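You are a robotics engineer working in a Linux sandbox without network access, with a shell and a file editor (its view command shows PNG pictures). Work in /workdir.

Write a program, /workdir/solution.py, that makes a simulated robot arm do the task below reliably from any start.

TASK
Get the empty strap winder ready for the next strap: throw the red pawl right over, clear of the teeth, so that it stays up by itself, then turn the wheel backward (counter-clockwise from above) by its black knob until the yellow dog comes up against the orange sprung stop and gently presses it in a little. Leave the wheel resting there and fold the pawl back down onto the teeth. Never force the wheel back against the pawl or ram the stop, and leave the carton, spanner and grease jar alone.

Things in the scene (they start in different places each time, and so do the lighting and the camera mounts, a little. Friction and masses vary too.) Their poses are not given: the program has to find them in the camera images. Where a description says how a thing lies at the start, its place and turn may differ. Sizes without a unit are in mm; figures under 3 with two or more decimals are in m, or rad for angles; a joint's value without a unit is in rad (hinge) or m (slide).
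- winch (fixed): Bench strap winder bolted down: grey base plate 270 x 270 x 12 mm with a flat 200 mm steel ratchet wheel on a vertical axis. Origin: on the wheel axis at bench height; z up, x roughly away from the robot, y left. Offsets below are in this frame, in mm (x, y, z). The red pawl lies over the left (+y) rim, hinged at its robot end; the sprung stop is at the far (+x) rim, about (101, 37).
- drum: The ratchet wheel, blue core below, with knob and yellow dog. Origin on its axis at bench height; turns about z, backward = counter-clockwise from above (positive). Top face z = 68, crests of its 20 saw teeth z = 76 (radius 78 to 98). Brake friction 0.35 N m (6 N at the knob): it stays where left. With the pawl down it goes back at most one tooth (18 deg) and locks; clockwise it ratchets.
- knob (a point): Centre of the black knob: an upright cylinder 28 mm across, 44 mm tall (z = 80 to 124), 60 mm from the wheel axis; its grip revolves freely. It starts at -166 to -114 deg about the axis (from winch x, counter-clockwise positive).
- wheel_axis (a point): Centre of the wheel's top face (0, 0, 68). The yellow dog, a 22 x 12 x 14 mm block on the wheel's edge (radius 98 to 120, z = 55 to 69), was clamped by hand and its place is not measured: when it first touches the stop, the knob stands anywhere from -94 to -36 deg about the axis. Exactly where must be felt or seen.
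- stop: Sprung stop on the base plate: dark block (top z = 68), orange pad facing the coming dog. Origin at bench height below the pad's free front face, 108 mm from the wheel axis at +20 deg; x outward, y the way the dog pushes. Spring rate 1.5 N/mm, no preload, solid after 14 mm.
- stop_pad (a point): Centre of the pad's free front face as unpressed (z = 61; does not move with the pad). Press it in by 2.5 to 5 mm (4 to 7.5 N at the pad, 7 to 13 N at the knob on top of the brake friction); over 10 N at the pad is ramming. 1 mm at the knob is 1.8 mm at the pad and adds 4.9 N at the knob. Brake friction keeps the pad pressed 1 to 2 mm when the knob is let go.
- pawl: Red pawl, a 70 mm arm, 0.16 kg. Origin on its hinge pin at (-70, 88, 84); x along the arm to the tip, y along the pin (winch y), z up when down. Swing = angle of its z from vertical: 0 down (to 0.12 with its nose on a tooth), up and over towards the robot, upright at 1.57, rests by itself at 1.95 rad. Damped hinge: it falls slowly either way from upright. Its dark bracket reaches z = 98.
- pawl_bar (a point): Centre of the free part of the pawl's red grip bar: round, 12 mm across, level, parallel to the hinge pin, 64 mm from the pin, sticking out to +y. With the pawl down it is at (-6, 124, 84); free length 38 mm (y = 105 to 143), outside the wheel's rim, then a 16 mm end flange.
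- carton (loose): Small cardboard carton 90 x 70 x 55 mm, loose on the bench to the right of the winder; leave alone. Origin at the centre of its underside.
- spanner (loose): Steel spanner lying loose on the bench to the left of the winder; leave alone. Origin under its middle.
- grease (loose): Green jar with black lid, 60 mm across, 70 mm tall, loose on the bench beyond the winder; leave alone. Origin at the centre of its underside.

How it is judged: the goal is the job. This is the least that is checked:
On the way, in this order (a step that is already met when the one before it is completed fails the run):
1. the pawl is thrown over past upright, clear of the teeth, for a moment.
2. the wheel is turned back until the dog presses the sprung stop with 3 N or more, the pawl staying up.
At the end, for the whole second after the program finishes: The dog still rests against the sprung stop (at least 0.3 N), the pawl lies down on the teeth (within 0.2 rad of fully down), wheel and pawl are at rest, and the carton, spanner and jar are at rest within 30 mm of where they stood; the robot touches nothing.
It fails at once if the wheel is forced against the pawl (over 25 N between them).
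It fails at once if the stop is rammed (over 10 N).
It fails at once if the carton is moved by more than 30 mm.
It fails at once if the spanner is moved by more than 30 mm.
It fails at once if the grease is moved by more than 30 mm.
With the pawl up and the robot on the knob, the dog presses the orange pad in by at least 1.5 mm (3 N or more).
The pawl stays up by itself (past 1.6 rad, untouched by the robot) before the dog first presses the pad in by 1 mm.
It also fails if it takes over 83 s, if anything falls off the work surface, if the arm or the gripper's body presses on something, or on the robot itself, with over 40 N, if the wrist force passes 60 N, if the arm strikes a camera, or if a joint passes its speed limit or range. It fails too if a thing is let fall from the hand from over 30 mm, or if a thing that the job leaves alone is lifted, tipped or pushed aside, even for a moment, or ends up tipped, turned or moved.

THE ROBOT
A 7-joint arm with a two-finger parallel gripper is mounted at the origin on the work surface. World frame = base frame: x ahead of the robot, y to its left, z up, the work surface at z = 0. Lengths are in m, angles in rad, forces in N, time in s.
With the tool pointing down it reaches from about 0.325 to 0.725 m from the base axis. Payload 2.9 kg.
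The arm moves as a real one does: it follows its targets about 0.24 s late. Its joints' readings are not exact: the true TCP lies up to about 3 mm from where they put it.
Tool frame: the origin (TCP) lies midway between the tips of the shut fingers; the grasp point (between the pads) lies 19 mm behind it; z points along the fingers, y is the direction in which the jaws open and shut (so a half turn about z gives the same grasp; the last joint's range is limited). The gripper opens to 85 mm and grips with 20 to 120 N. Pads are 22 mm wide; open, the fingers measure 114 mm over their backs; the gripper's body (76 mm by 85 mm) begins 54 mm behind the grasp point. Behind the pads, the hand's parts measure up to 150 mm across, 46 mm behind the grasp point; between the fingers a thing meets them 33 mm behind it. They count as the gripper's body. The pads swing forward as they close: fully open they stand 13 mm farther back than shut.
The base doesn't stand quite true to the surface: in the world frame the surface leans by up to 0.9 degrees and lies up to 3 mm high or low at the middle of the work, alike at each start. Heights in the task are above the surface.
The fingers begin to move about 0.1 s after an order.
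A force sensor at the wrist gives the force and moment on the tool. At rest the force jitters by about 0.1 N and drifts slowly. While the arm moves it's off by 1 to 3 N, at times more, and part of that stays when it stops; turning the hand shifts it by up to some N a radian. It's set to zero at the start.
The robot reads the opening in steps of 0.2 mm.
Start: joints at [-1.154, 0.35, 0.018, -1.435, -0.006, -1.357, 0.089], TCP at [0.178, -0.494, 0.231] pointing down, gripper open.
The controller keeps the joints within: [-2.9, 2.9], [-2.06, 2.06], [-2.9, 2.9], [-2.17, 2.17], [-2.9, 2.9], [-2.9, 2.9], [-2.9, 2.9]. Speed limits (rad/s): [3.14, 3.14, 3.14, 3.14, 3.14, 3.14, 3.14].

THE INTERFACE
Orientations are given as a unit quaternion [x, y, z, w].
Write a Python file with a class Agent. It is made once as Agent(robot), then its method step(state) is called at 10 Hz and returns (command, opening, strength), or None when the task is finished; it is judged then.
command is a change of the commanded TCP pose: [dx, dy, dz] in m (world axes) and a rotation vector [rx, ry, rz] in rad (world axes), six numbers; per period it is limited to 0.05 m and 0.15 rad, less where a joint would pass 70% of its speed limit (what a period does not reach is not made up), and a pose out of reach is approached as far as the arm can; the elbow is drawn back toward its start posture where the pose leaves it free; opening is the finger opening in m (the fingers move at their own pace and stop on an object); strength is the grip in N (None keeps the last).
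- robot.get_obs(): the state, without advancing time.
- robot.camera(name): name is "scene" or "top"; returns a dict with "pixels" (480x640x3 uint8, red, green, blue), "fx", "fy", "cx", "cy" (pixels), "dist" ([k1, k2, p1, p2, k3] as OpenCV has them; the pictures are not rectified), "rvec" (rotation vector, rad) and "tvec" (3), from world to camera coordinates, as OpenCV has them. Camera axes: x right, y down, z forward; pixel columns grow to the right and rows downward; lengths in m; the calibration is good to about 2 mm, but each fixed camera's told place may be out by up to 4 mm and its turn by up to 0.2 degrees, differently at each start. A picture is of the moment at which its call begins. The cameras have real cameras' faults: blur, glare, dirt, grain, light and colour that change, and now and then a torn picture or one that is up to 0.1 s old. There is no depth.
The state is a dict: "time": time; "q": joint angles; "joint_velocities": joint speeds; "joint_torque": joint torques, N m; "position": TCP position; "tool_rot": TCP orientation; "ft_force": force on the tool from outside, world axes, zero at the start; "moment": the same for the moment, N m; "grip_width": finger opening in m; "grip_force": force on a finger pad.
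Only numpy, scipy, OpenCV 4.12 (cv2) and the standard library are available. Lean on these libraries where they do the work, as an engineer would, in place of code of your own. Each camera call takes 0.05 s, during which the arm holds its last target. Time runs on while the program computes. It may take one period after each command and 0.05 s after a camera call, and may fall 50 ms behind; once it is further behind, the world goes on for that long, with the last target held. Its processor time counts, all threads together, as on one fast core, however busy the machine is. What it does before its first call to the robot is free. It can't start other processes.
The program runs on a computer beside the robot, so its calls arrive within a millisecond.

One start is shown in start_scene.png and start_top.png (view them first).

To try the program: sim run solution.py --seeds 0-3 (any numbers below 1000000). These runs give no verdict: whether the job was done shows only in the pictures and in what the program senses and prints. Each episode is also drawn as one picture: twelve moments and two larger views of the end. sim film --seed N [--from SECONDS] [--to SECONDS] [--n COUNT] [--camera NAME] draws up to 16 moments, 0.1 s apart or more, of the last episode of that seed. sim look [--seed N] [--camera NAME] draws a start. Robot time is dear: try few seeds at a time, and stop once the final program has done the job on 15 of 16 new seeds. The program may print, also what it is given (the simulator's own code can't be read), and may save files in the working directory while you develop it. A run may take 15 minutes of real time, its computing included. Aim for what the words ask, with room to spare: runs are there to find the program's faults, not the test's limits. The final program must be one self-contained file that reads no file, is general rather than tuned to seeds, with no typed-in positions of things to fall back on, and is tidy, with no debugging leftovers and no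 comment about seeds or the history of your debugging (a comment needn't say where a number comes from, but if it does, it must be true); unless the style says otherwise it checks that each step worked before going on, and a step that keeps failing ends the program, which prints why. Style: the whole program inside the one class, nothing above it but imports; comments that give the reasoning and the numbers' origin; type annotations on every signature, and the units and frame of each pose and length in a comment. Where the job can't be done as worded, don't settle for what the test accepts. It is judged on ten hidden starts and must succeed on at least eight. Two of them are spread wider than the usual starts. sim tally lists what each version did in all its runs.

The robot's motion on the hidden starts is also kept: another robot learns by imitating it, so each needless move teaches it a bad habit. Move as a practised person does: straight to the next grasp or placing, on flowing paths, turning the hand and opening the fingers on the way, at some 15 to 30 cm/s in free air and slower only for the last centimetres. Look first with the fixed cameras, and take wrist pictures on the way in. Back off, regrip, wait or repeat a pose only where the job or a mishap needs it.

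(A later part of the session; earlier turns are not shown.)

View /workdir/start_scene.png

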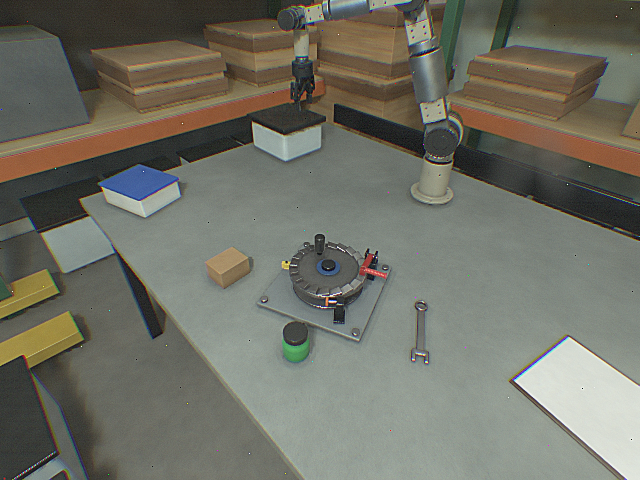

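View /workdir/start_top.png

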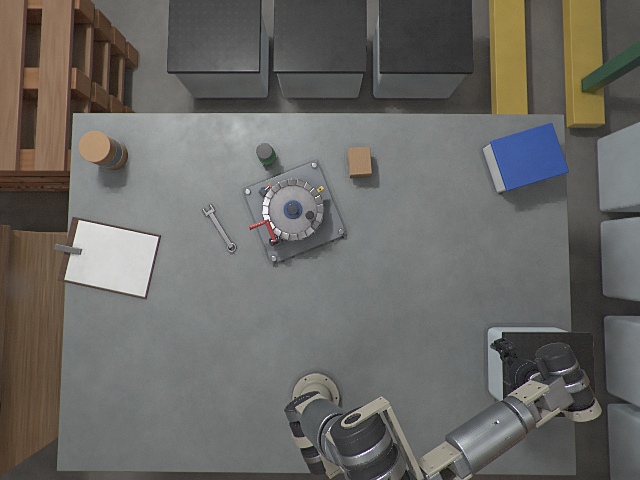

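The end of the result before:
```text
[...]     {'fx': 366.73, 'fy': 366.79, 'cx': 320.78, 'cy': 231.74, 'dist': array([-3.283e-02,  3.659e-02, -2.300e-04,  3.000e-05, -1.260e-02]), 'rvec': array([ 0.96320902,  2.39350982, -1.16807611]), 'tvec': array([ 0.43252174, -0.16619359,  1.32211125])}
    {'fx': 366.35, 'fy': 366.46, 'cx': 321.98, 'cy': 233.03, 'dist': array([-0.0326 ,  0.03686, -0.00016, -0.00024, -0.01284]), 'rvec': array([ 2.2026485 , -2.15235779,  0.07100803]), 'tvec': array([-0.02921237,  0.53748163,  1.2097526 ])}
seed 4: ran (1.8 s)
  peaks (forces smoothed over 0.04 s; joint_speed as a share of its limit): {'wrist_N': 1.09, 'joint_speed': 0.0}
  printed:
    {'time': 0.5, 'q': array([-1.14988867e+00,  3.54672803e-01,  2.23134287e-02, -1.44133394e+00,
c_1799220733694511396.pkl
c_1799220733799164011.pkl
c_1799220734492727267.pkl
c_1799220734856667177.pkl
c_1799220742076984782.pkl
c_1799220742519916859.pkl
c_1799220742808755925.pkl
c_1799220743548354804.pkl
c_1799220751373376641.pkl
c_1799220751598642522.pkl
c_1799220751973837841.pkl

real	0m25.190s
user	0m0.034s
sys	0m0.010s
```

```bash
cd /workdir; ls data | wc -l; cat > mont.py <<'E'
import pickle,glob,cv2,numpy as np
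rows=[]
for f in sorted(glob.glob('data/c_*.pkl')):
    d=pickle.load(open(f,'rb'))
    t=[]
    for n in ('top','scene'):
        c=d[n][0]
        im=np.median([x['pixels'] for x in d[n]],axis=0).astype(np.uint8)
        K=np.array([[c['fx'],0,c['cx']],[0,c['fy'],c['cy']],[0,0,1]])
        R=cv2.Rodrigues(c['rvec'])[0]
        if f==sorted(glob.glob('data/c_*.pkl'))[0]: print(n,-R.T@c['tvec'])
        p=cv2.projectPoints(np.array([[0.53,0,0.05]]),c['rvec'],c['tvec'],K,c['dist'])[0].ravel().astype(int)
        t.append(cv2.resize(im[p[1]-80:p[1]+80,p[0]-110:p[0]+110,::-1],None,fx=2,fy=2,interpolation=cv2.INTER_CUBIC))
    rows.append(np.hstack(t))
n=len(rows)//2
cv2.imwrite('z.png',np.hstack([np.vstack(rows[:n]),np.vstack(rows[n:2*n])]))
E
python3 mont.py
```

View /workdir/z.png

```text
12
top [ 0.43177082 -0.01400249  1.24517717]
scene [1.09049125 0.55514621 0.69592636]
```

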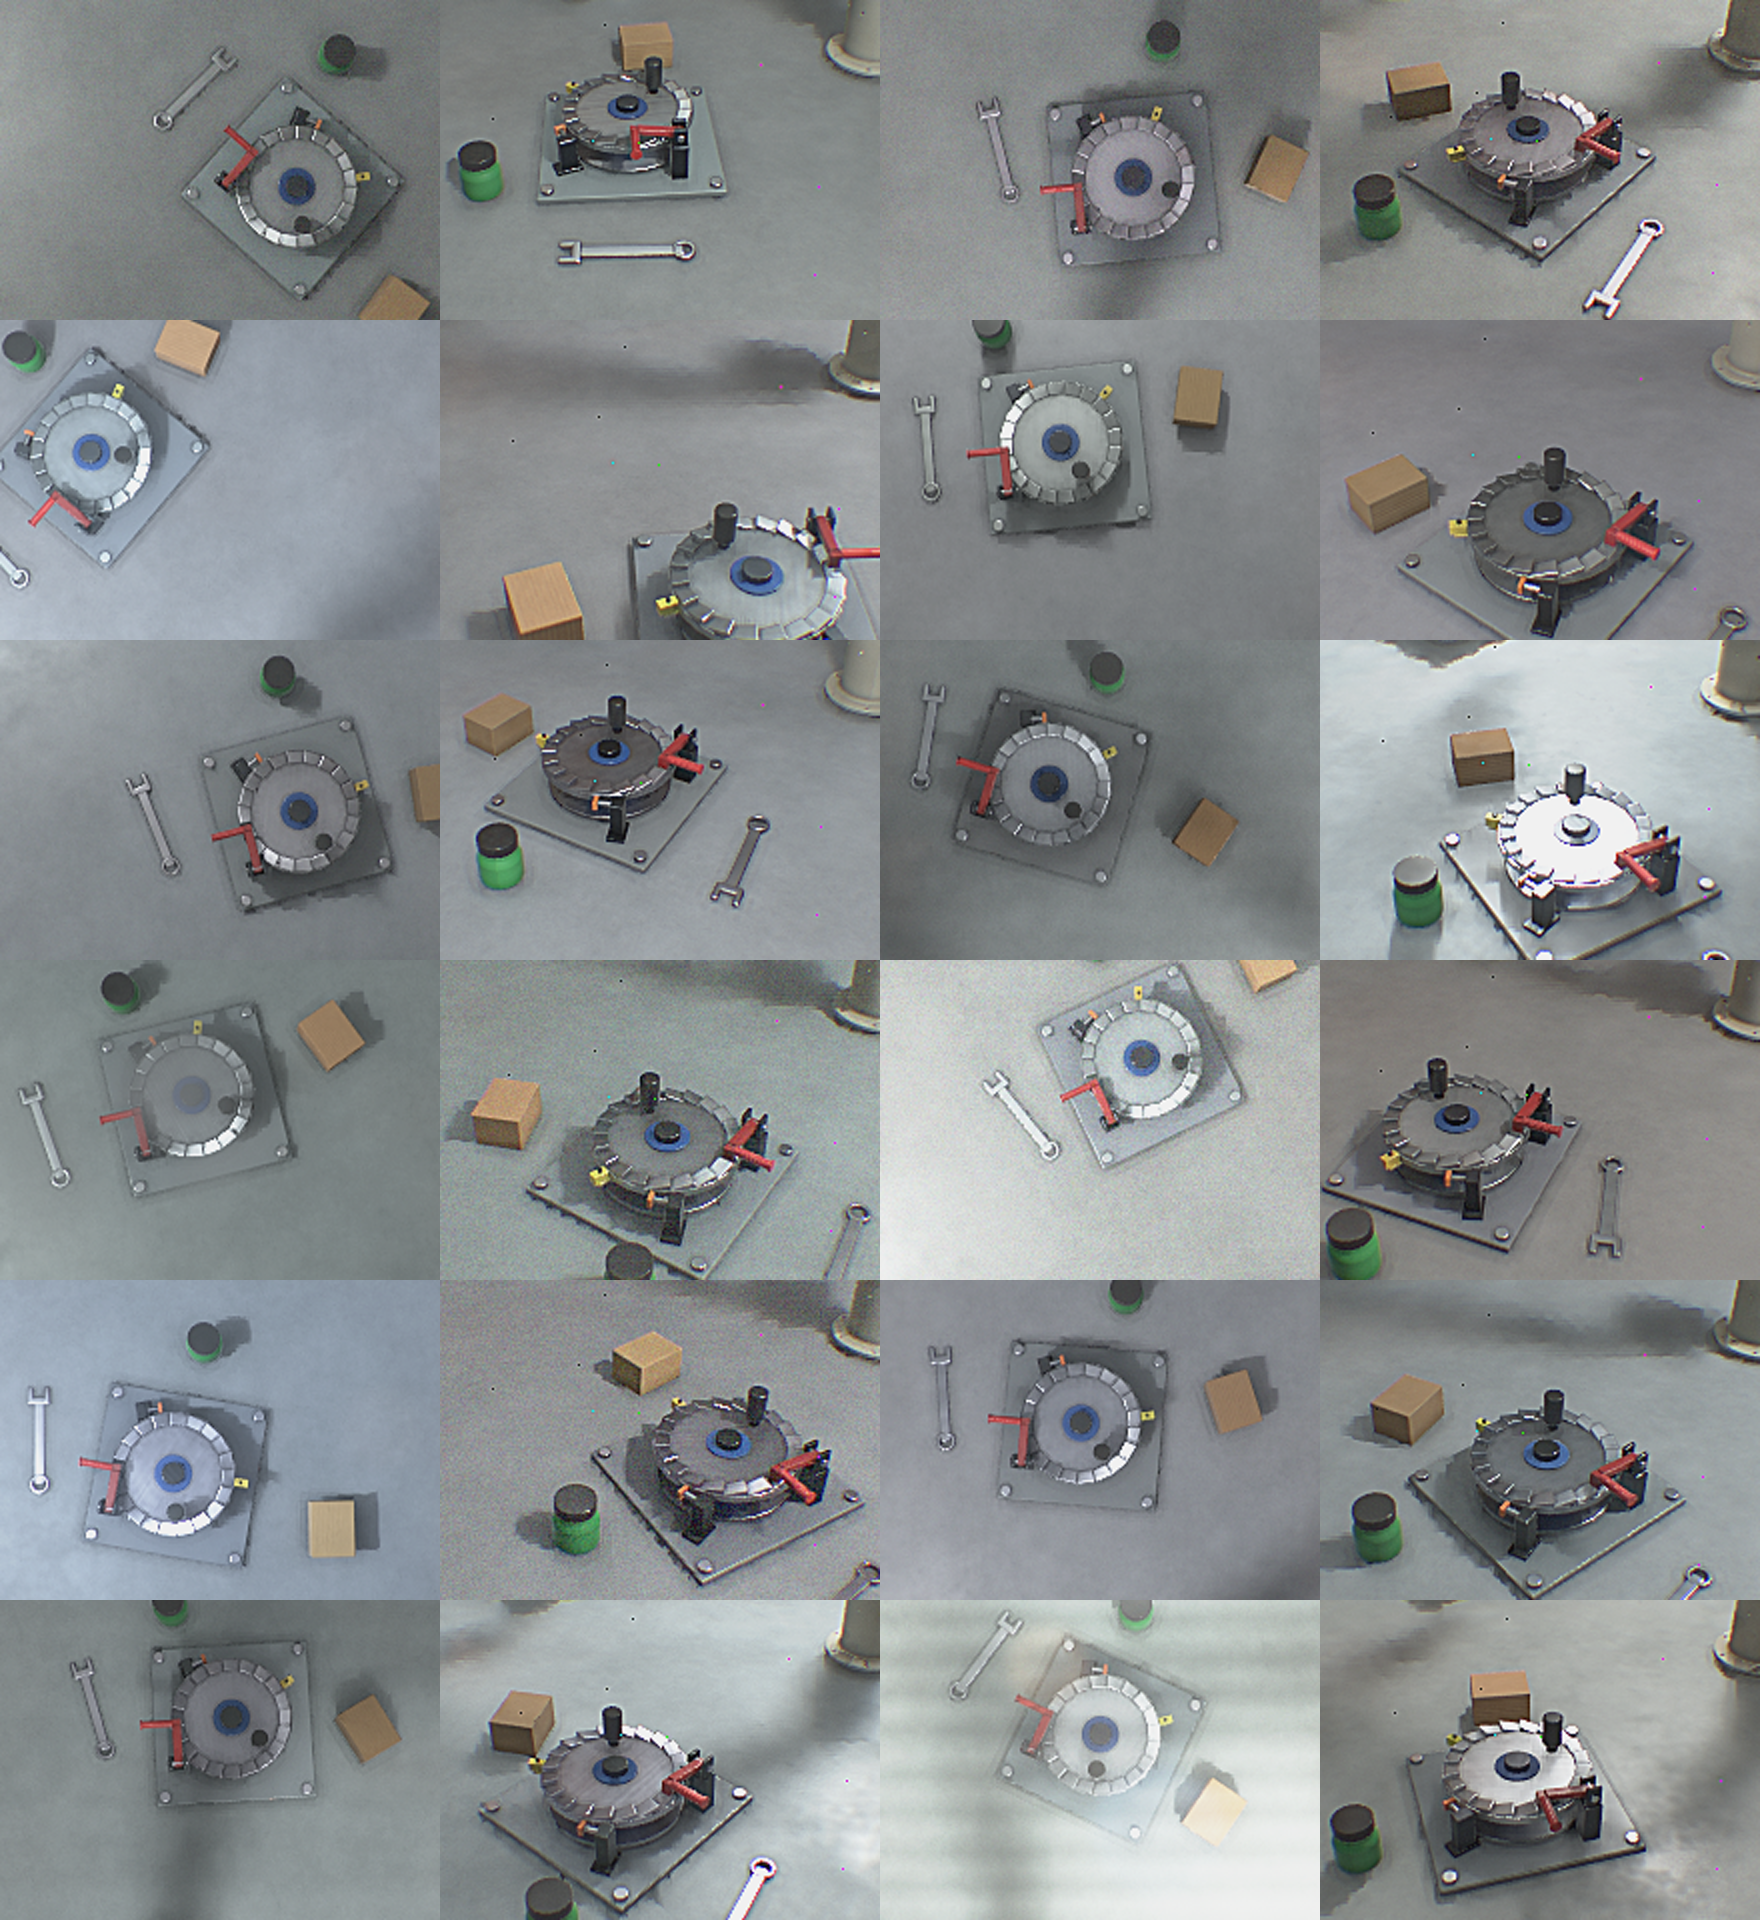

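```bash
cd /workdir; cat > proto.py <<'E'
import pickle,glob,cv2,numpy as np,time
def load(f):
    d=pickle.load(open(f,'rb')); V=[]
    for n in ('top','scene'):
        c=dict(d[n][0]); im=np.median([x['pixels'] for x in d[n]],axis=0).astype(np.float32)
        c['K']=np.array([[c['fx'],0,c['cx']],[0,c['fy'],c['cy']],[0,0,1]]); 
        g=np.median(im[160:400:4,200:480:4].reshape(-1,3),axis=0)
        c['im']=im/g; V.append(c)
    return V
def proj(c,P): return cv2.projectPoints(np.asarray(P,float).reshape(-1,3),c['rvec'],c['tvec'],c['K'],c['dist'])[0].reshape(-1,2)
def rect(c,img,x,y,yaw,z,half,res):
    a=np.arange(-half,half+1e-9,res); U,W=np.meshgrid(-a,-a,indexing='ij')
    P=np.stack([x+U*np.cos(yaw)-W*np.sin(yaw),y+U*np.sin(yaw)+W*np.cos(yaw),0*U+z],-1)
    m=proj(c,P).reshape(len(a),len(a),2).astype(np.float32)
    return cv2.remap(img,m,None,cv2.INTER_CUBIC)
from scipy.optimize import minimize
from scipy.ndimage import map_coordinates as mc
def rz(a): return np.array([[np.cos(a),-np.sin(a),0],[np.sin(a),np.cos(a),0],[0,0,1]])
L=np.array([[x,88,88] for x in range(-64,0,4)]+[[-6,y,86] for y in range(92,144,4)])/1e3
ring=np.array([[24*np.cos(a),24*np.sin(a),70] for a in np.linspace(0,6.28,24,endpoint=False)])/1e3
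acc=[];accs=[]
for f in sorted(glob.glob('data/c_*.pkl')):
    V=load(f); c=V[0]; R,G,B=cv2.split(c['im']); red=np.clip(R-G-abs(G-B),0,None); blue=B-R
    rr=cv2.GaussianBlur(red,(0,0),1); bb=cv2.GaussianBlur(blue,(0,0),1)
    o=rect(c,rr,.55,0,0,.086,.4,.004); best=(-1,)
    for yaw in np.radians(np.arange(-70,70,4)):
        k=np.zeros((81,81),np.float32); p=(L@rz(yaw).T); k[(40-p[:,0]/.004).round().astype(int),(40-p[:,1]/.004).round().astype(int)]=1
        s=cv2.filter2D(o,-1,k/k.sum()); i,j=np.unravel_index(s.argmax(),s.shape)
        if s.max()>best[0]: best=(s.max(),.95-i*.004,.4-j*.004,yaw)
    def cost(p):
        t=0
        for pts,m in ((L,rr),(ring,bb)):
            uv=proj(c,pts@rz(p[2]).T+[p[0],p[1],0]); t-=mc(m,uv.T[::-1],order=1).mean()
        return t
    p0=np.array(best[1:]); p=minimize(cost,p0,method='Nelder-Mead',options=dict(initial_simplex=np.vstack([p0,p0+np.diag([.003,.003,.03])]))).x
    print(np.round(p[:2],3),np.degrees(p[2]).round(1),np.degrees(p[2]-np.arctan2(p[1],p[0])).round(1),best[0])
    acc.append(rect(c,c['im'],*p,.08,.16,.0004))
im=np.mean(acc,0); im=np.clip(im*130,0,255).astype(np.uint8)[...,::-1].copy()
for k in range(0,801,50):
    cv2.line(im,(k,0),(k,8),(0,255,255)); cv2.line(im,(0,k),(8,k),(0,255,255))
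for p in [(0,0),(-70,88),(-6,124),(101,37),(-6,143)]: cv2.circle(im,(int(400-p[1]/.4),int(400-p[0]/.4)),2,(0,255,0),-1)
cv2.imwrite('z.png',im)
V=[load(f)[1] for f in sorted(glob.glob('data/c_*.pkl'))]
cv2.imwrite('z2.png',np.vstack([np.hstack([cv2.resize(V[i]['pixels'][y:y+110,x:x+150,::-1],None,fx=6,fy=6,interpolation=cv2.INTER_CUBIC) for i,x,y in r]) for r in ([(0,270,170),(7,310,200)],[(1,390,310),(4,310,220)])]))
E
python3 proto.py
```

View /workdir/z.png

View /workdir/z2.png

```text
[ 0.49  -0.121] -40.4 -26.6 0.6361019
[0.581 0.209] 49.4 29.5 0.5806741
[ 0.517 -0.124] 16.1 29.6 0.54873925
[0.569 0.046] 13.6 9.0 0.4189724
[0.48  0.077] -10.2 -19.3 0.5329136
[ 0.602 -0.016] 4.3 5.8 0.5557797
[ 0.505 -0.05 ] 6.5 12.2 0.5062785
[0.589 0.067] 7.3 0.7 0.6315265
[0.555 0.084] -14.8 -23.3 0.6249413
[ 0.632 -0.067] 24.3 30.4 0.5079782
[0.557 0.033] -3.0 -6.4 0.5696863
[0.573 0.   ] -25.7 -25.7 0.29125127
```

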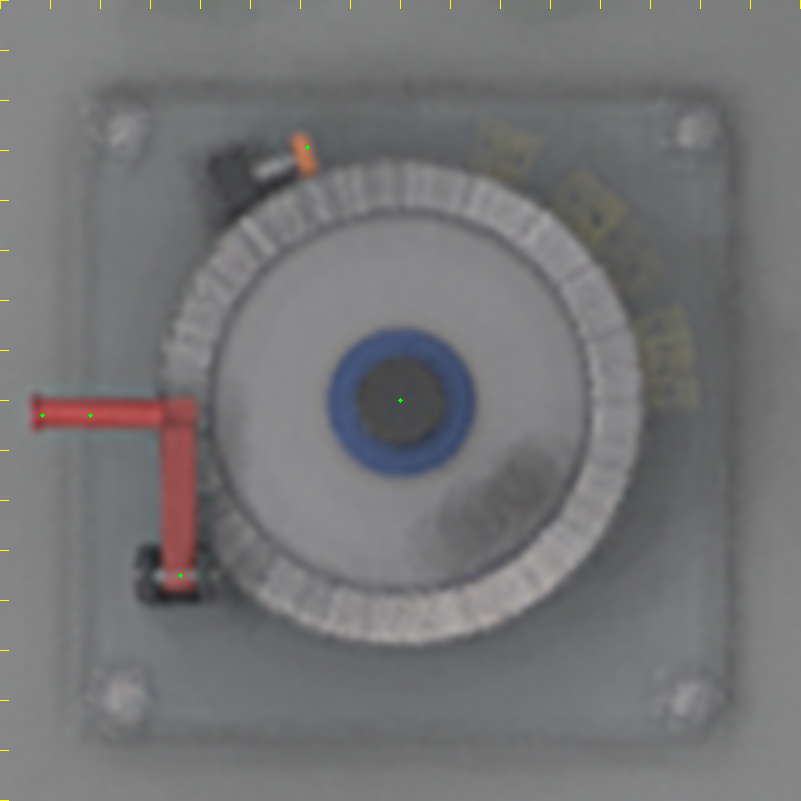

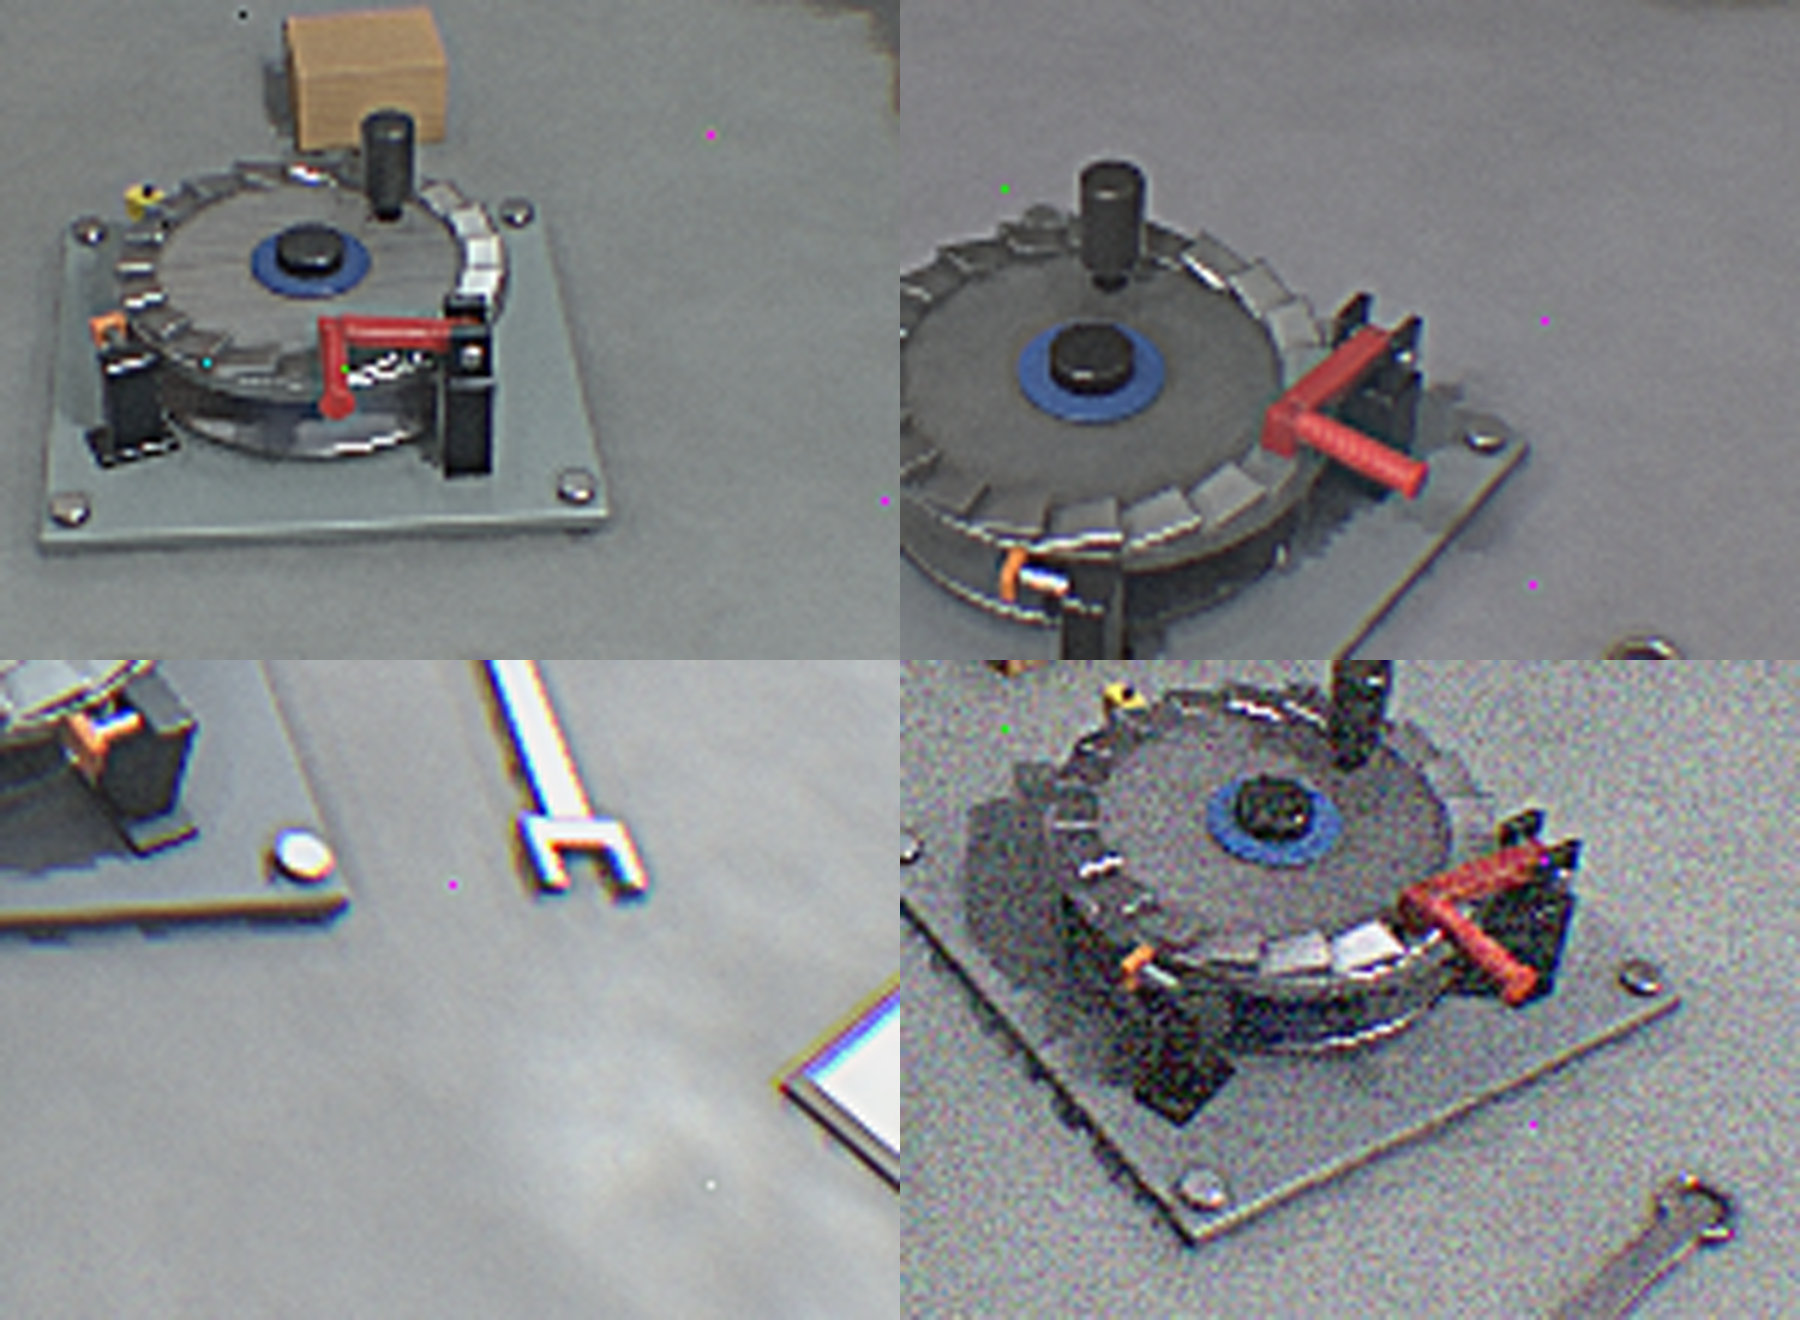

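```bash
cd /workdir; cat > vis.py <<'E'
from __future__ import annotations
from itertools import product
from typing import Any
import cv2
import numpy as np
from scipy.optimize import least_squares
from scipy.spatial.transform import Rotation

class Agent:
    PIN = np.array([-0.070, 0.088, 0.084])
    KNOB_RADIUS = 0.060
    STOP_ANGLE = np.radians(20.0)
    CAMERAS=("top","scene")
    def __init__(self, robot): self.robot=robot
    def _look(self, name: str, count: int) -> dict[str, Any]:
        shots = [self.robot.camera(name) for _ in range(count)]
        view = dict(shots[0])
        image = np.median([shot["pixels"] for shot in shots], axis=0).astype(np.float32)
        grey = np.median(image[160:400:4, 200:480:4].reshape(-1, 3), axis=0)
        r, g, b = cv2.split(image / np.maximum(grey, 1.0).astype(np.float32))
        view["K"] = np.array([[view["fx"], 0, view["cx"]], [0, view["fy"], view["cy"]], [0, 0, 1]])
        view["eye"] = -Rotation.from_rotvec(view["rvec"]).inv().apply(view["tvec"])
        view["maps"] = {
            "pawl": np.maximum(r - g - np.abs(g - b), 0),
            "hub": b - r,
            "pad": np.maximum(r - b, 0),
            "dog": np.maximum(np.minimum(r, g) - b - np.abs(r - g), 0),
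            "knob": -np.log(g + 0.1),
        }
        return view
    @staticmethod
    def _project(view, points):
        return cv2.projectPoints(points.reshape(-1, 3), view["rvec"], view["tvec"], view["K"], view["dist"])[0].reshape(-1, 2)
    @staticmethod
    def _rz(a):
        c,s=np.cos(a),np.sin(a)
        return np.array([[c,-s,0],[s,c,0],[0,0,1]])
    @staticmethod
    def _box(x,y,z): return np.array(list(product(x,y,z)))/1000
    @staticmethod
    def _cylinder(r,ends):
        a=np.linspace(0,2*np.pi,20,endpoint=False)
        return np.array([(r*np.cos(t),r*np.sin(t),z) for z in ends for t in a])/1000
    def _solids(self, part, model):
        x,y,z,yaw,swing,knob,dog=model
        box,cyl=self._box,self._cylinder
        hiding=[]
        if part=="pawl":
            bar=[cyl(r,e)[:,[0,2,1]]+[0.064,0,0] for r,e in ((6,(0,55)),(8,(55,58)))]
            lift=Rotation.from_rotvec([0,-swing,0]).as_matrix()
            shown=[s@lift.T+self.PIN for s in (box((-4,70),(-7,7),(-5,5)),box((60,70),(-7,7),(-12,5)),*bar)]
        elif part=="hub":
            shown,hiding=[cyl(30,(68,69))],[cyl(18,(69,80))]
        elif part=="knob":
            shown=[(cyl(14,(80,124))+[self.KNOB_RADIUS,0,0])@self._rz(knob).T]
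        elif part=="dog":
            shown,hiding=[box((100,120),(-6,6),(55,69))@self._rz(dog).T],[cyl(99,(60,72))]
        else:
            shown,hiding=[box((100,116),(0,4),(54,68))@self._rz(self.STOP_ANGLE).T],[cyl(99,(60,72))]
        R=self._rz(yaw)
        return tuple([s@R.T+[x,y,z] for s in g] for g in (shown,hiding))
    def _anchor(self, view, part, model):
        return self._project(view, np.vstack(self._solids(part,model)[0]).mean(axis=0))[0]
    def _match(self, view, part, model, reach):
        shown,hiding=self._solids(part,model)
        dist=lambda s: np.linalg.norm(s.mean(axis=0)-view["eye"])
        hiding=[s for s in hiding if dist(s)<dist(shown[0])]
        outlines=[self._project(view,s) for s in shown+hiding]
        pts=np.vstack(outlines[:len(shown)])
        low=np.floor(pts.min(0)).astype(int)-3; high=np.ceil(pts.max(0)).astype(int)+4
        if (low<reach).any() or (high+reach>view["pixels"].shape[1::-1]).any(): return 0.0,np.zeros(2)
        canvas=np.zeros((high-low)[::-1]*8,np.float32)
        for i,o in enumerate(outlines):
            cv2.fillConvexPoly(canvas,cv2.convexHull(np.round((o-low+0.5)*8-0.5).astype(np.int32)),float(i<len(shown)))
        t=cv2.GaussianBlur(cv2.resize(canvas,None,fx=1/8,fy=1/8,interpolation=cv2.INTER_AREA),(0,0),0.6)
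        win=view["maps"][part][low[1]-reach:high[1]+reach,low[0]-reach:high[0]+reach]
        sc=cv2.matchTemplate(win,t,cv2.TM_CCOEFF_NORMED)
        _,best,_,(u,v)=cv2.minMaxLoc(sc)
        shift=np.array([u,v],float)-reach
        if 0<u<2*reach and 0<v<2*reach:
            for k,(a,b,c) in enumerate((sc[v,u-1:u+2],sc[v-1:v+2,u])):
                shift[k]+=0.5*(c-a)/max(2*b-a-c,1e-6)
        return best,shift
    def _find_pawl(self, views):
        cell=0.004
        xs,ys=np.arange(0.2,0.9,cell),np.arange(-0.5,0.5,cell)
        grid=np.stack(np.meshgrid(xs,ys,[0.086],indexing="ij"),-1)
        reds=[cv2.remap(cv2.GaussianBlur(v["maps"]["pawl"],(0,0),1.0),self._project(v,grid).reshape(len(xs),len(ys),2).astype(np.float32),None,cv2.INTER_LINEAR) for v in views]
        red=np.sqrt(reds[0]*reds[1])
        spine=np.vstack([np.linspace((-0.064,0.088,0),(-0.006,0.088,0),16),np.linspace((-0.006,0.088,0),(-0.006,0.143,0),16)])
        best=(-1,)
        for yaw in np.radians(np.arange(-90,91,4)):
            k=np.zeros((81,81),np.float32)
            i,j,_=np.round(spine@self._rz(yaw).T/cell).astype(int).T+40
            np.add.at(k,(i,j),1/len(spine))
            _,s,_,(j,i)=cv2.minMaxLoc(cv2.filter2D(red,-1,k))
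            best=max(best,(s,xs[i],ys[j],yaw))
        return np.array([best[1],best[2],0,best[3],0.06,0,0])
    def _fit(self, views, model, parts, reach):
        seen=[]
        for (i,v),part in product(enumerate(views),parts):
            s,shift=self._match(v,part,model,reach)
            if s>0.5: seen.append((i,part,s,self._anchor(v,part,model)+shift))
        def res(p):
            off=p[7:].reshape(2,2)
            e=[(self._anchor(views[i],part,p[:7])+off[i]-px)/(0.15+(1-s)) for i,part,s,px in seen]
            return np.concatenate([*e,p[7:]/1.0,[p[2]/0.0025,(p[4]-0.06)/0.05],(p[:7]-model)/1.0])
        f=least_squares(res,np.r_[model,np.zeros(4)],x_scale=[.003]*3+[.03]*4+[1]*4,loss="soft_l1",ftol=1e-3,max_nfev=12)
        self.dbg=(seen,f)
        return f.x[:7]
    def _survey(self):
        views=[self._look(n,3) for n in self.CAMERAS]
        self.views=views
        m=self._find_pawl(views)
        m=self._fit(views,m,("pawl","hub","pad"),6)
        for part,k,lo,hi in (("knob",5,-185,-95),("dog",6,-135,10)):
            def score(a):
                t=m.copy();t[k]=a
                return sum(self._match(v,part,t,1)[0] for v in views)
            m[k]=max(np.radians(np.arange(lo,hi,2.5)),key=score)
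        m=self._fit(views,m,("pawl","hub","pad","knob","dog"),3)
        return m
E
cat > tvis.py <<'E'
import pickle,glob,cv2,numpy as np,time,vis
cv2.setNumThreads(1)
class Rb:
    def __init__(s,f): s.d=pickle.load(open(f,'rb')); s.i={'top':-1,'scene':-1}
    def camera(s,n): s.i[n]+=1; return s.d[n][s.i[n]%5]
T=[]
for f in sorted(glob.glob('data/c_*.pkl')):
    a=vis.Agent(Rb(f)); t=time.process_time(); m=a._survey(); t=time.process_time()-t
    seen,ft=a.dbg
    print(f'{t:.2f}s',(m[:3]*1e3).round(1),np.degrees(m[[3,5,6]]).round(1),m[4].round(3),'off',ft.x[7:].round(1),'end knob',np.degrees(m[5]-m[6]).round(1)+16.8)
    print('    ',' '.join(f'{"TS"[i]}{p}:{s:.2f}({e[0]*(1.15-s):.1f},{e[1]*(1.15-s):.1f})' for (i,p,s,_),e in zip(seen,ft.fun[:2*len(seen)].reshape(-1,2))))
    row=[]
    for k,v in enumerate(a.views):
        c=a._anchor(v,'hub',m).astype(int)-[60,45]
        im=cv2.resize(v['pixels'][c[1]:c[1]+90,c[0]:c[0]+120,::-1],None,fx=4,fy=4,interpolation=cv2.INTER_CUBIC)
        for p in v['maps']:
            for s in a._solids(p,m)[0]:
                cv2.polylines(im,[cv2.convexHull(((a._project(v,s)+ft.x[7+2*k:9+2*k]-c+.5)*4-.5).round().astype(np.int32))],True,(0,255,0),1)
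        row.append(im)
    T.append(np.hstack(row))
cv2.imwrite('z.png',np.hstack([np.vstack(T[:6]),np.vstack(T[6:12])]))
E
python3 tvis.py
```

View /workdir/z.png

```text
0.49s [ 4.876e+02 -1.197e+02 -3.000e-01] [ -40.6 -133.2  -40.2] 0.066 off [ 0.3 -0.8  1.3  0.8] end knob -76.10000000000001
     Tpawl:0.92(0.1,-0.1) Thub:0.89(-0.0,0.0) Tpad:0.92(-0.1,0.4) Tknob:0.71(-0.6,-0.6) Tdog:0.79(0.3,0.0) Spawl:0.84(0.1,0.0) Shub:0.82(0.1,0.3) Spad:0.80(0.1,0.4) Sknob:0.73(-0.2,-2.6) Sdog:0.78(-0.5,-1.0)
0.43s [ 5.822e+02  2.057e+02 -5.000e-01] [  49.5 -147.8  -72.2] 0.067 off [-1.1  0.6 -1.1  0.4] end knob -58.8
     Tpawl:0.92(0.1,-0.0) Thub:0.98(-0.0,0.1) Tpad:0.97(0.0,-0.1) Tknob:0.68(-1.2,-0.4) Tdog:0.91(0.0,0.0) Spawl:0.78(-0.1,-0.1) Shub:0.90(0.5,0.1) Spad:0.59(-0.3,-0.0) Sknob:0.77(-0.0,-2.1) Sdog:0.70(-0.4,0.3)
0.47s [ 5.169e+02 -1.234e+02 -1.000e-01] [  16.4 -160.7  -82.9] 0.041 off [ 0.2 -0.1  0.3  0.8] end knob -60.900000000000006
     Tpawl:0.95(0.0,0.0) Thub:0.97(-0.0,0.0) Tpad:0.97(0.2,0.0) Tknob:0.69(-0.6,-0.6) Tdog:0.90(-0.1,0.0) Spawl:0.91(-0.0,-0.0) Shub:0.92(0.1,0.3) Spad:0.90(0.1,0.0) Sknob:0.64(-0.1,-1.2) Sdog:0.80(-0.3,-0.4)
0.45s [563.2  45.2   1.6] [  13.6 -121.6  -18.2] 0.047 off [-0.5 -1.7  0.1 -0.9] end knob -86.60000000000001
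     Tpawl:0.88(0.1,0.1) Thub:0.90(0.1,-0.0) Tpad:0.96(0.0,0.0) Tknob:0.62(-1.2,0.0) Tdog:0.85(-0.1,0.0) Spawl:0.86(0.0,-0.0) Shub:0.91(0.3,0.2) Spad:0.90(-0.1,-0.0) Sknob:0.66(-0.3,-1.4) Sdog:0.81(-0.2,0.1)
0.46s [480.6  76.7   0.6] [ -10.  -162.   -88.7] 0.045 off [-0.2  0.2 -0.5  0.1] end knob -56.5
     Tpawl:0.90(0.0,0.1) Thub:0.94(-0.2,-0.1) Tpad:0.89(0.1,0.3) Tknob:0.68(-0.2,-0.5) Tdog:0.91(0.2,0.0) Spawl:0.81(-1.0,-0.1) Shub:0.85(0.4,0.4) Spad:0.79(0.1,0.3) Sknob:0.66(0.0,-1.9) Sdog:0.61(-0.1,-0.5)
0.40s [602.2 -16.1   0.9] [   4.4 -134.8  -60.4] 0.085 off [-0.   0.1 -0.1  0.1] end knob -57.7
     Tpawl:0.94(-0.0,-0.0) Thub:0.97(-0.0,-0.1) Tpad:0.96(0.1,0.2) Tknob:0.77(-0.2,-0.2) Tdog:0.86(0.0,-0.0) Spawl:0.89(-0.3,0.0) Shub:0.94(0.1,0.2) Spad:0.82(0.5,-0.0) Sknob:0.75(0.0,-1.7) Sdog:0.65(-0.4,-0.1)
0.44s [ 5.062e+02 -5.110e+01  3.000e-01] [   6.6 -115.2  -26.2] 0.062 off [-0.2  0.3 -0.3  0.7] end knob -72.2
     Tpawl:0.91(0.1,-0.1) Thub:0.89(-0.1,-0.1) Tpad:0.92(0.2,0.1) Tknob:0.79(-0.4,-0.2) Tdog:0.84(-0.0,0.1) Spawl:0.83(-0.2,-0.0) Shub:0.86(0.1,0.0) Spad:0.85(0.4,0.1) Sknob:0.75(-0.0,-1.5) Sdog:0.67(-0.5,0.2)
0.41s [5.881e+02 6.820e+01 2.000e-01] [   7.5 -151.3  -46.6] 0.063 off [ 0.2 -0.3  0.3  0.2] end knob -87.9
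     Tpawl:0.92(0.1,0.1) Thub:0.96(-0.1,0.1) Tpad:0.97(0.1,-0.0) Tknob:0.67(-0.7,-0.7) Tdog:0.89(-0.1,-0.1) Spawl:0.89(-0.2,-0.0) Shub:0.95(0.2,0.2) Spad:0.80(0.2,0.1) Sknob:0.70(-0.0,-1.8) Sdog:0.86(-0.3,-0.2)
0.36s [556.2  83.8  -1.4] [ -14.6 -121.3  -46.5] 0.095 off [-0.   0.1 -0.1  0.8] end knob -58.10000000000001
     Tpawl:0.93(-0.1,0.1) Thub:0.93(-0.0,-0.1) Tpad:0.96(0.1,0.1) Tknob:0.73(-0.3,-0.7) Tdog:0.88(0.2,-0.0) Spawl:0.79(-0.0,0.1) Sknob:0.72(0.1,-1.9) Sdog:0.81(0.0,0.1)
0.44s [ 6.269e+02 -6.660e+01  5.000e-01] [  24.2 -127.1  -22.7] 0.061 off [ 0.2 -1.4  0.8 -0. ] end knob -87.60000000000001
     Tpawl:0.94(0.0,-0.0) Thub:0.89(0.1,0.1) Tpad:0.96(0.1,-0.0) Tknob:0.77(-0.6,0.1) Tdog:0.82(-0.1,-0.1) Spawl:0.91(-0.1,0.0) Shub:0.94(0.1,0.1) Spad:0.96(0.1,-0.0) Sknob:0.73(-0.4,-1.6) Sdog:0.80(-0.7,0.2)
0.41s [556.3  34.3  -0.8] [  -3.  -139.1  -78.7] 0.067 off [ 0.2 -0.3  0.3  0.4] end knob -43.599999999999994
     Tpawl:0.92(0.0,0.0) Thub:0.97(-0.1,0.1) Tpad:0.93(0.0,-0.2) Tknob:0.66(-0.3,0.0) Tdog:0.90(0.2,-0.0) Spawl:0.85(-0.7,-0.0) Shub:0.92(0.2,0.1) Spad:0.86(0.2,0.4) Sknob:0.72(-0.1,-2.4) Sdog:0.74(-0.3,-0.4)
0.40s [573.4  -1.9  -1. ] [ -25.8 -158.8  -52. ] 0.068 off [-0.8  0.1 -0.4  0.5] end knob -90.0
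     Tpawl:0.91(-0.0,0.0) Thub:0.93(-0.1,0.0) Tpad:0.87(0.1,0.1) Tknob:0.80(-0.1,-0.4) Tdog:0.90(0.2,0.0) Spawl:0.80(-0.1,0.0) Shub:0.90(0.1,0.2) Spad:0.73(0.2,0.6) Sknob:0.78(0.2,-1.6) Sdog:0.82(-0.5,-0.4)
```

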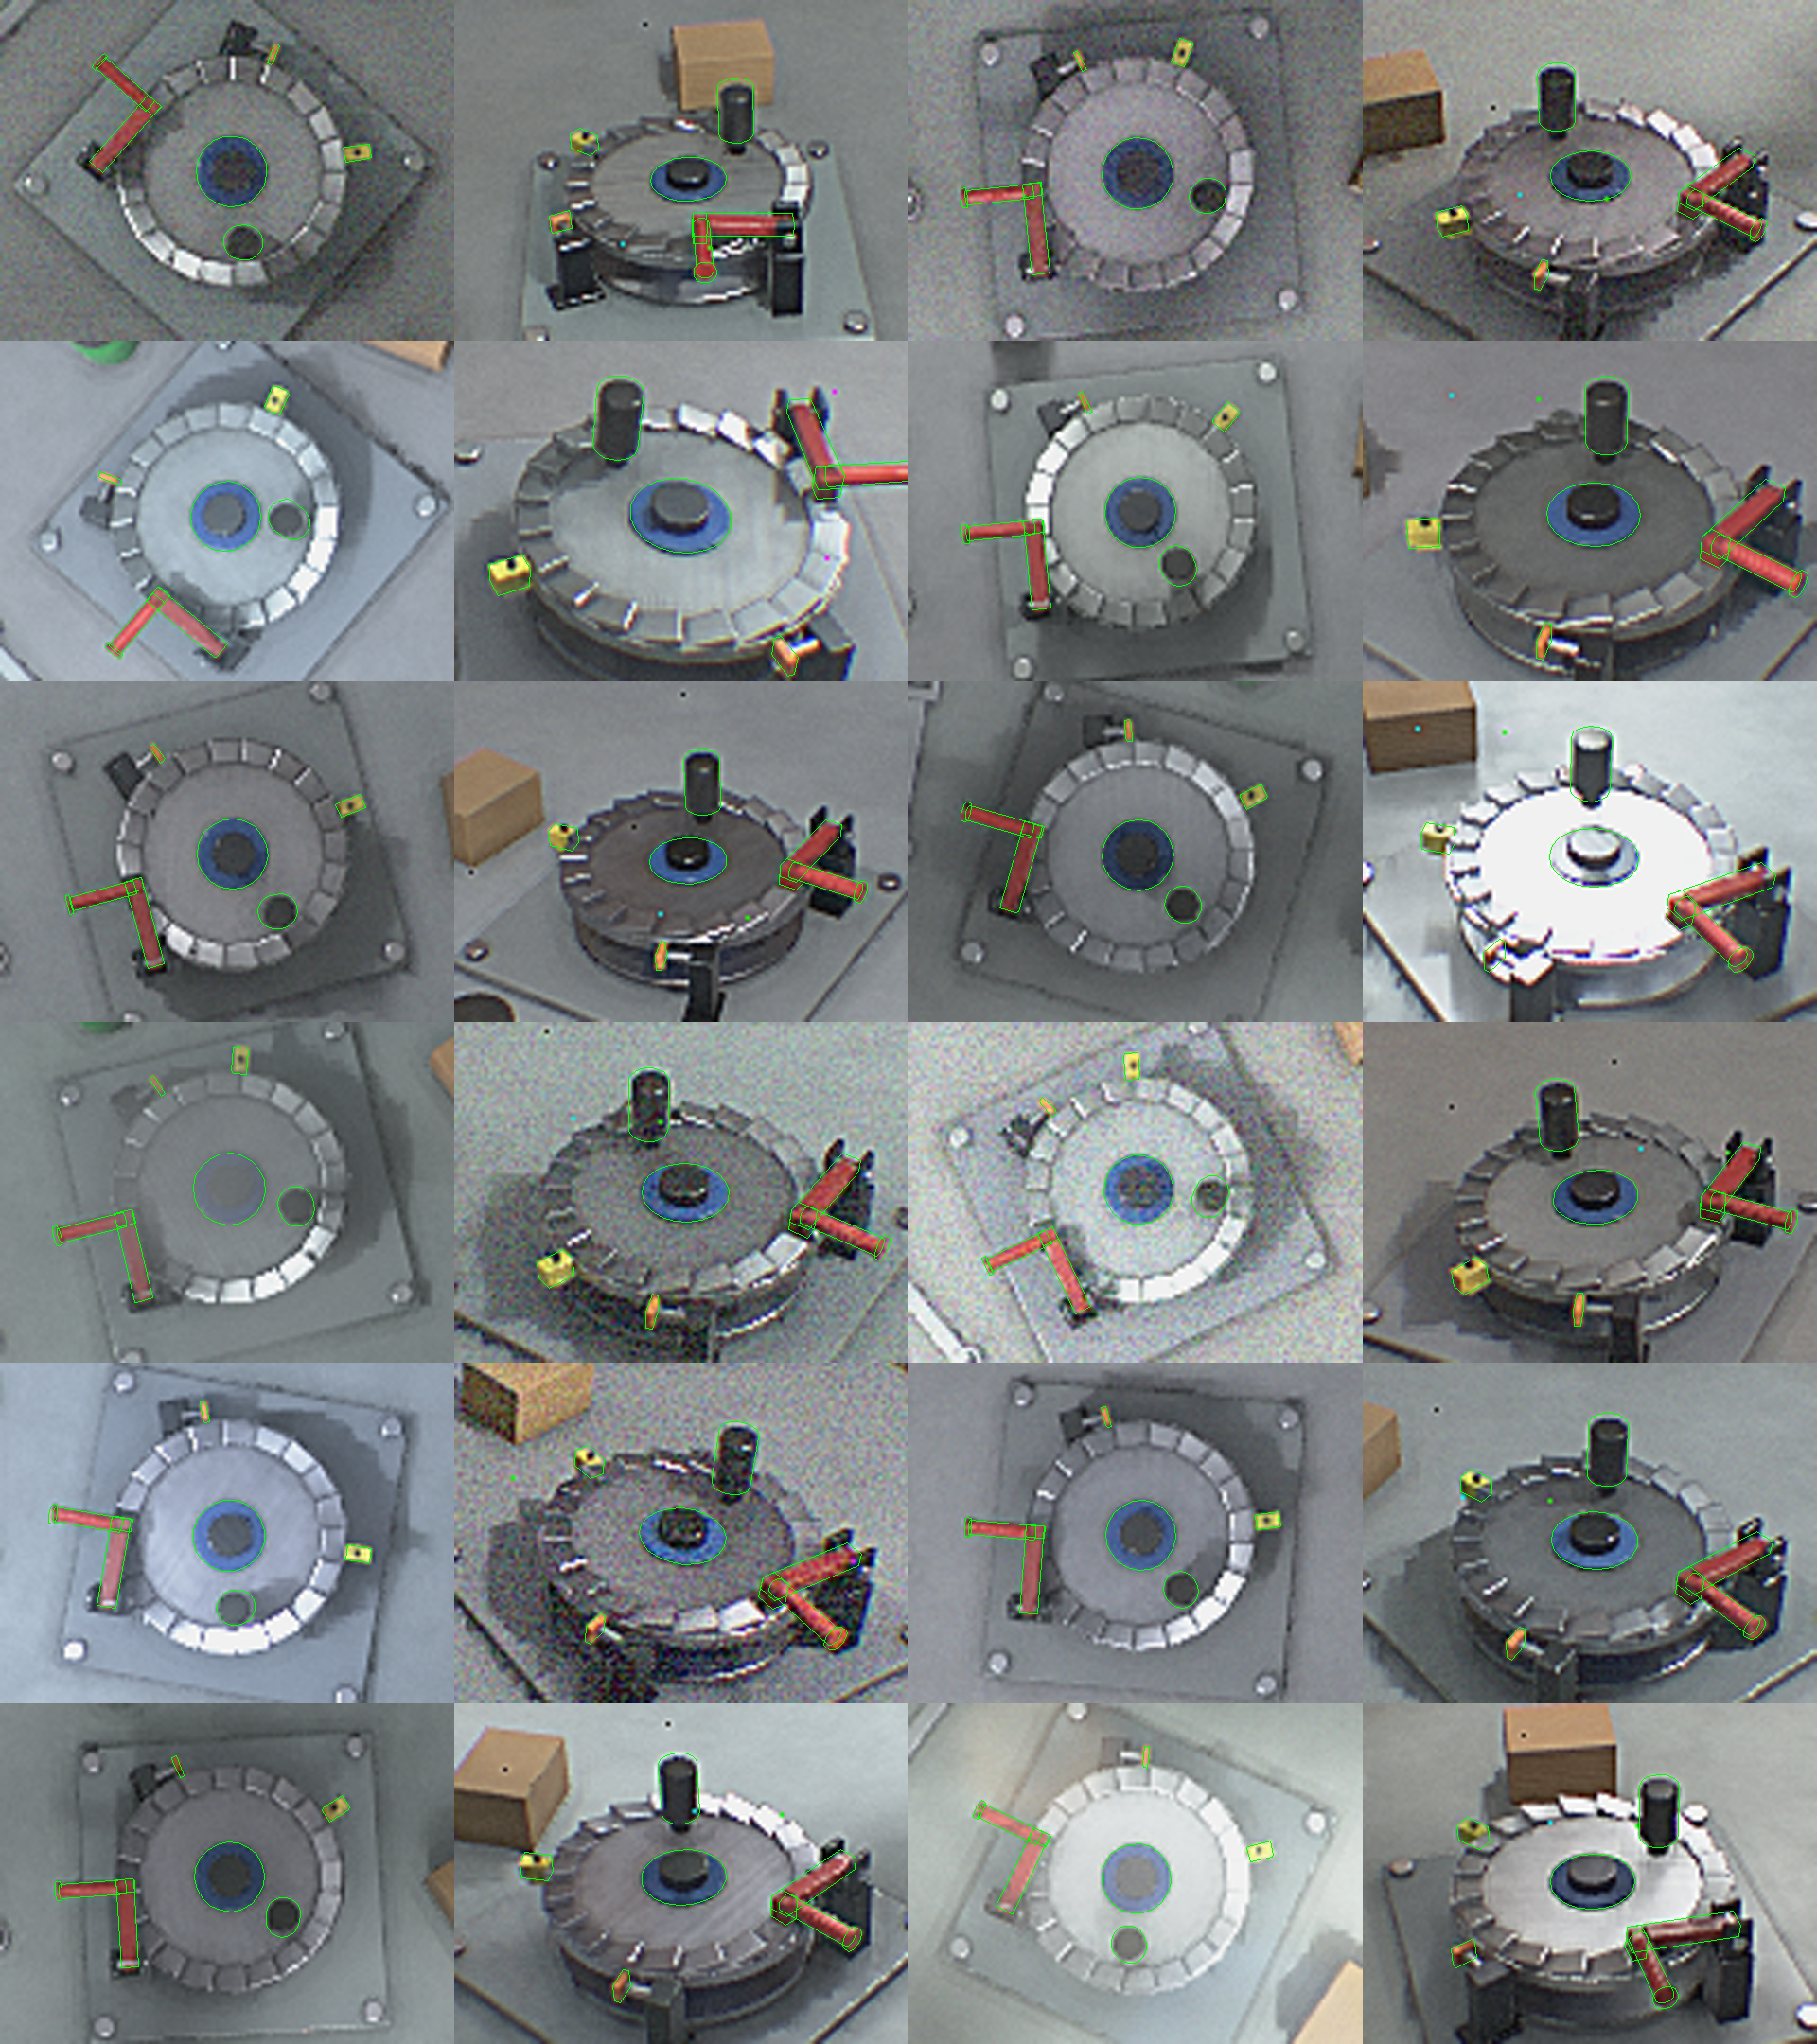

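```bash
cd /workdir; python3 - <<'E'
s=open('vis.py').read()
s=s.replace('shown=[(cyl(14,(80,124))+[self.KNOB_RADIUS,0,0])@self._rz(knob).T]','shown=[(s+[self.KNOB_RADIUS,0,0])@self._rz(knob).T for s in (cyl(13.5,(80,123)),cyl(7,(68,80)))]')
open('vis.py','w').write(s)
E
python3 tvis.py | grep -o '[TS]knob[^ ]*' | paste - -
cat > exp1.tail <<'E'

from scipy.interpolate import BSpline
import pickle,time
Base=Agent
class Agent(Base):
    def __init__(self, robot):
        self.robot=robot; self.log=[]; self.tag=''
        self.script=self._run()
    def step(self,state):
        self.s=state
        out=next(self.script,None)
        self.log.append(dict(state,target=self.target.copy(),opening=self.opening,tag=self.tag))
        if out is None: pickle.dump((self.m,self.log),open('data/exp.pkl','wb'))
        return out
    def _send(self,p,rot=None):
        d=p-self.target; self.target=p.copy(); w=np.zeros(3)
        if rot is not None: w=(rot*self.rot.inv()).as_rotvec(); self.rot=rot
        return np.r_[d,w],self.opening,20.0
    def W(self,p): return self._rz(self.m[3])@np.asarray(p)+self.m[:3]
    def _glide(self,pts,opening,rot=None,v=0.28):
        pts=np.vstack([self.target,*pts]); n=len(pts)
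        path=BSpline(np.r_[0,0,np.linspace(0,1,n-1),1,1],pts,2)(np.linspace(0,1,200))
        s=np.r_[0,np.cumsum(np.linalg.norm(np.diff(path,axis=0),axis=1))]
        N=int(np.ceil((s[-1]/v+0.7)/0.1)); t=(np.arange(N)+.5)*.1
        sp=np.sin(np.pi/2*np.minimum(1,np.minimum(t,N*.1-t)/0.7))**2
        u=np.cumsum(sp)/sp.sum(); r0=self.rot; self.opening=opening
        for f in u:
            p=np.array([np.interp(f*s[-1],s,path[:,k]) for k in range(3)])
            yield self._send(p,None if rot is None else Rotation.from_rotvec((rot*r0.inv()).as_rotvec()*min(1,f/.85))*r0)
    def _hold(self,n):
        for _ in range(n): yield self._send(self.target)
    def _run(self):
        self.target=self.s['position'].copy(); self.rot=Rotation.from_quat(self.s['tool_rot']); self.opening=0.085
        self.m=m=self._survey(); print(m)
        X=self._rz(m[3])[:,0]; Y=self._rz(m[3])[:,1]; Z=np.array([0,0,1.])
        rot=min((Rotation.from_matrix(np.c_[np.cross(k*X,-Z),k*X,-Z]) for k in (1,-1)),key=lambda r:(r*self.rot.inv()).magnitude())
        bar=lambda a: self.W([-.07+.064*np.cos(a),.125,.084+.064*np.sin(a)])-.016*Z
        g=bar(m[4]); self.tag='app'
        mid=(self.target+g)/2; mid[2]=.22; mid[:2]*=max(1,.44/np.linalg.norm(mid[:2]))
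        yield from self._glide([mid,g+.13*Z,g+.02*Z,g],0.04,rot)
        self.tag='hold'; yield from self._hold(8)
        f0=self.s['ft_force'].copy(); self.tag='close'
        for o in np.r_[np.arange(.030,.008,-.001),[0]*10]:
            self.opening=o
            f=(self.s['ft_force']-f0)@X
            yield self._send(self.target+X*f*3e-5)
        for nm,A in (('x',X),('y',Y)):
            self.tag='probe'+nm
            for d in (.001,-.001,-.001,.001):
                yield self._send(self.target+A*d); yield from self._hold(7)
        off=self.target-g; self.tag='arc'
        for a in m[4]+(1.85-m[4])*(1-np.cos(np.linspace(0,np.pi,36)))/2:
            r=X*np.cos(a)+Z*np.sin(a); F=self.s['ft_force']-f0
            off=off+3e-5*(r*(F@r)+Y*(F@Y))
            yield self._send(bar(a)+off)
        yield from self._hold(5)
        self.tag='open'; self.opening=.045; yield from self._hold(10)
        k=self.W([.06*np.cos(m[5]),.06*np.sin(m[5]),.090]); self.tag='toknob'
        yield from self._glide([self.target+.06*Z,np.r_[k[:2],self.target[2]+.06],k+.02*Z,k],0.052)
        self.tag='hold'; yield from self._hold(6)
        f0=self.s['ft_force'].copy(); self.tag='close'
        for o in np.r_[np.arange(.044,.024,-.001),[0]*8]:
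            self.opening=o
            f=(self.s['ft_force']-f0)@X
            yield self._send(self.target+X*f*3e-5)
        knob=lambda a: self.W([.06*np.cos(a),.06*np.sin(a),.090])
        off=self.target-k; end=m[5]+np.radians(16.8)-m[6]; self.tag='turn'
        aa=np.r_[m[5]+(end-.14-m[5])*(1-np.cos(np.linspace(0,np.pi,25)))/2, end-.14+np.arange(1,60)*.005]
        for i,a in enumerate(aa):
            r=X*np.cos(a)+Y*np.sin(a); T=np.cross(Z,r); F=self.s['ft_force']-f0
            off=off+3e-5*(r*(F@r)+Z*(F@Z))
            if i==35: base=-F@T
            if i>35 and -F@T>base+8: break
            self.tag='turn%.1f'%((a-end)*60)
            yield self._send(knob(a)+off)
        self.tag='hold'; yield from self._hold(10)
        self.tag='back'
        for i in range(12): yield self._send(self.target-T*.0003)
        yield from self._hold(6)
        self.tag='open'; self.opening=.05; yield from self._hold(8)
E
cat vis.py exp1.tail > exp1.py; sim run exp1.py --seeds 0
cat > show.py <<'E'
import pickle,sys,numpy as np
m,L=pickle.load(open(sys.argv[1],'rb'))
c,s=np.cos(m[3]),np.sin(m[3]); R=np.array([[c,-s,0],[s,c,0],[0,0,1]])
np.set_printoptions(suppress=True,formatter={'float':lambda x:f'{x:7.2f}'})
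for l in L:
    print(f"{l['time']:5.2f} {l['tag']:9s}",(l['target']-m[:3])@R*1e3,(l['position']-m[:3])@R*1e3,l['ft_force']@R,f"{l['opening']*1e3:4.1f} {l['grip_width']*1e3:4.1f} {l['grip_force']:4.1f}")
E
python3 show.py data/exp.pkl > o.txt; head -190 o.txt
```

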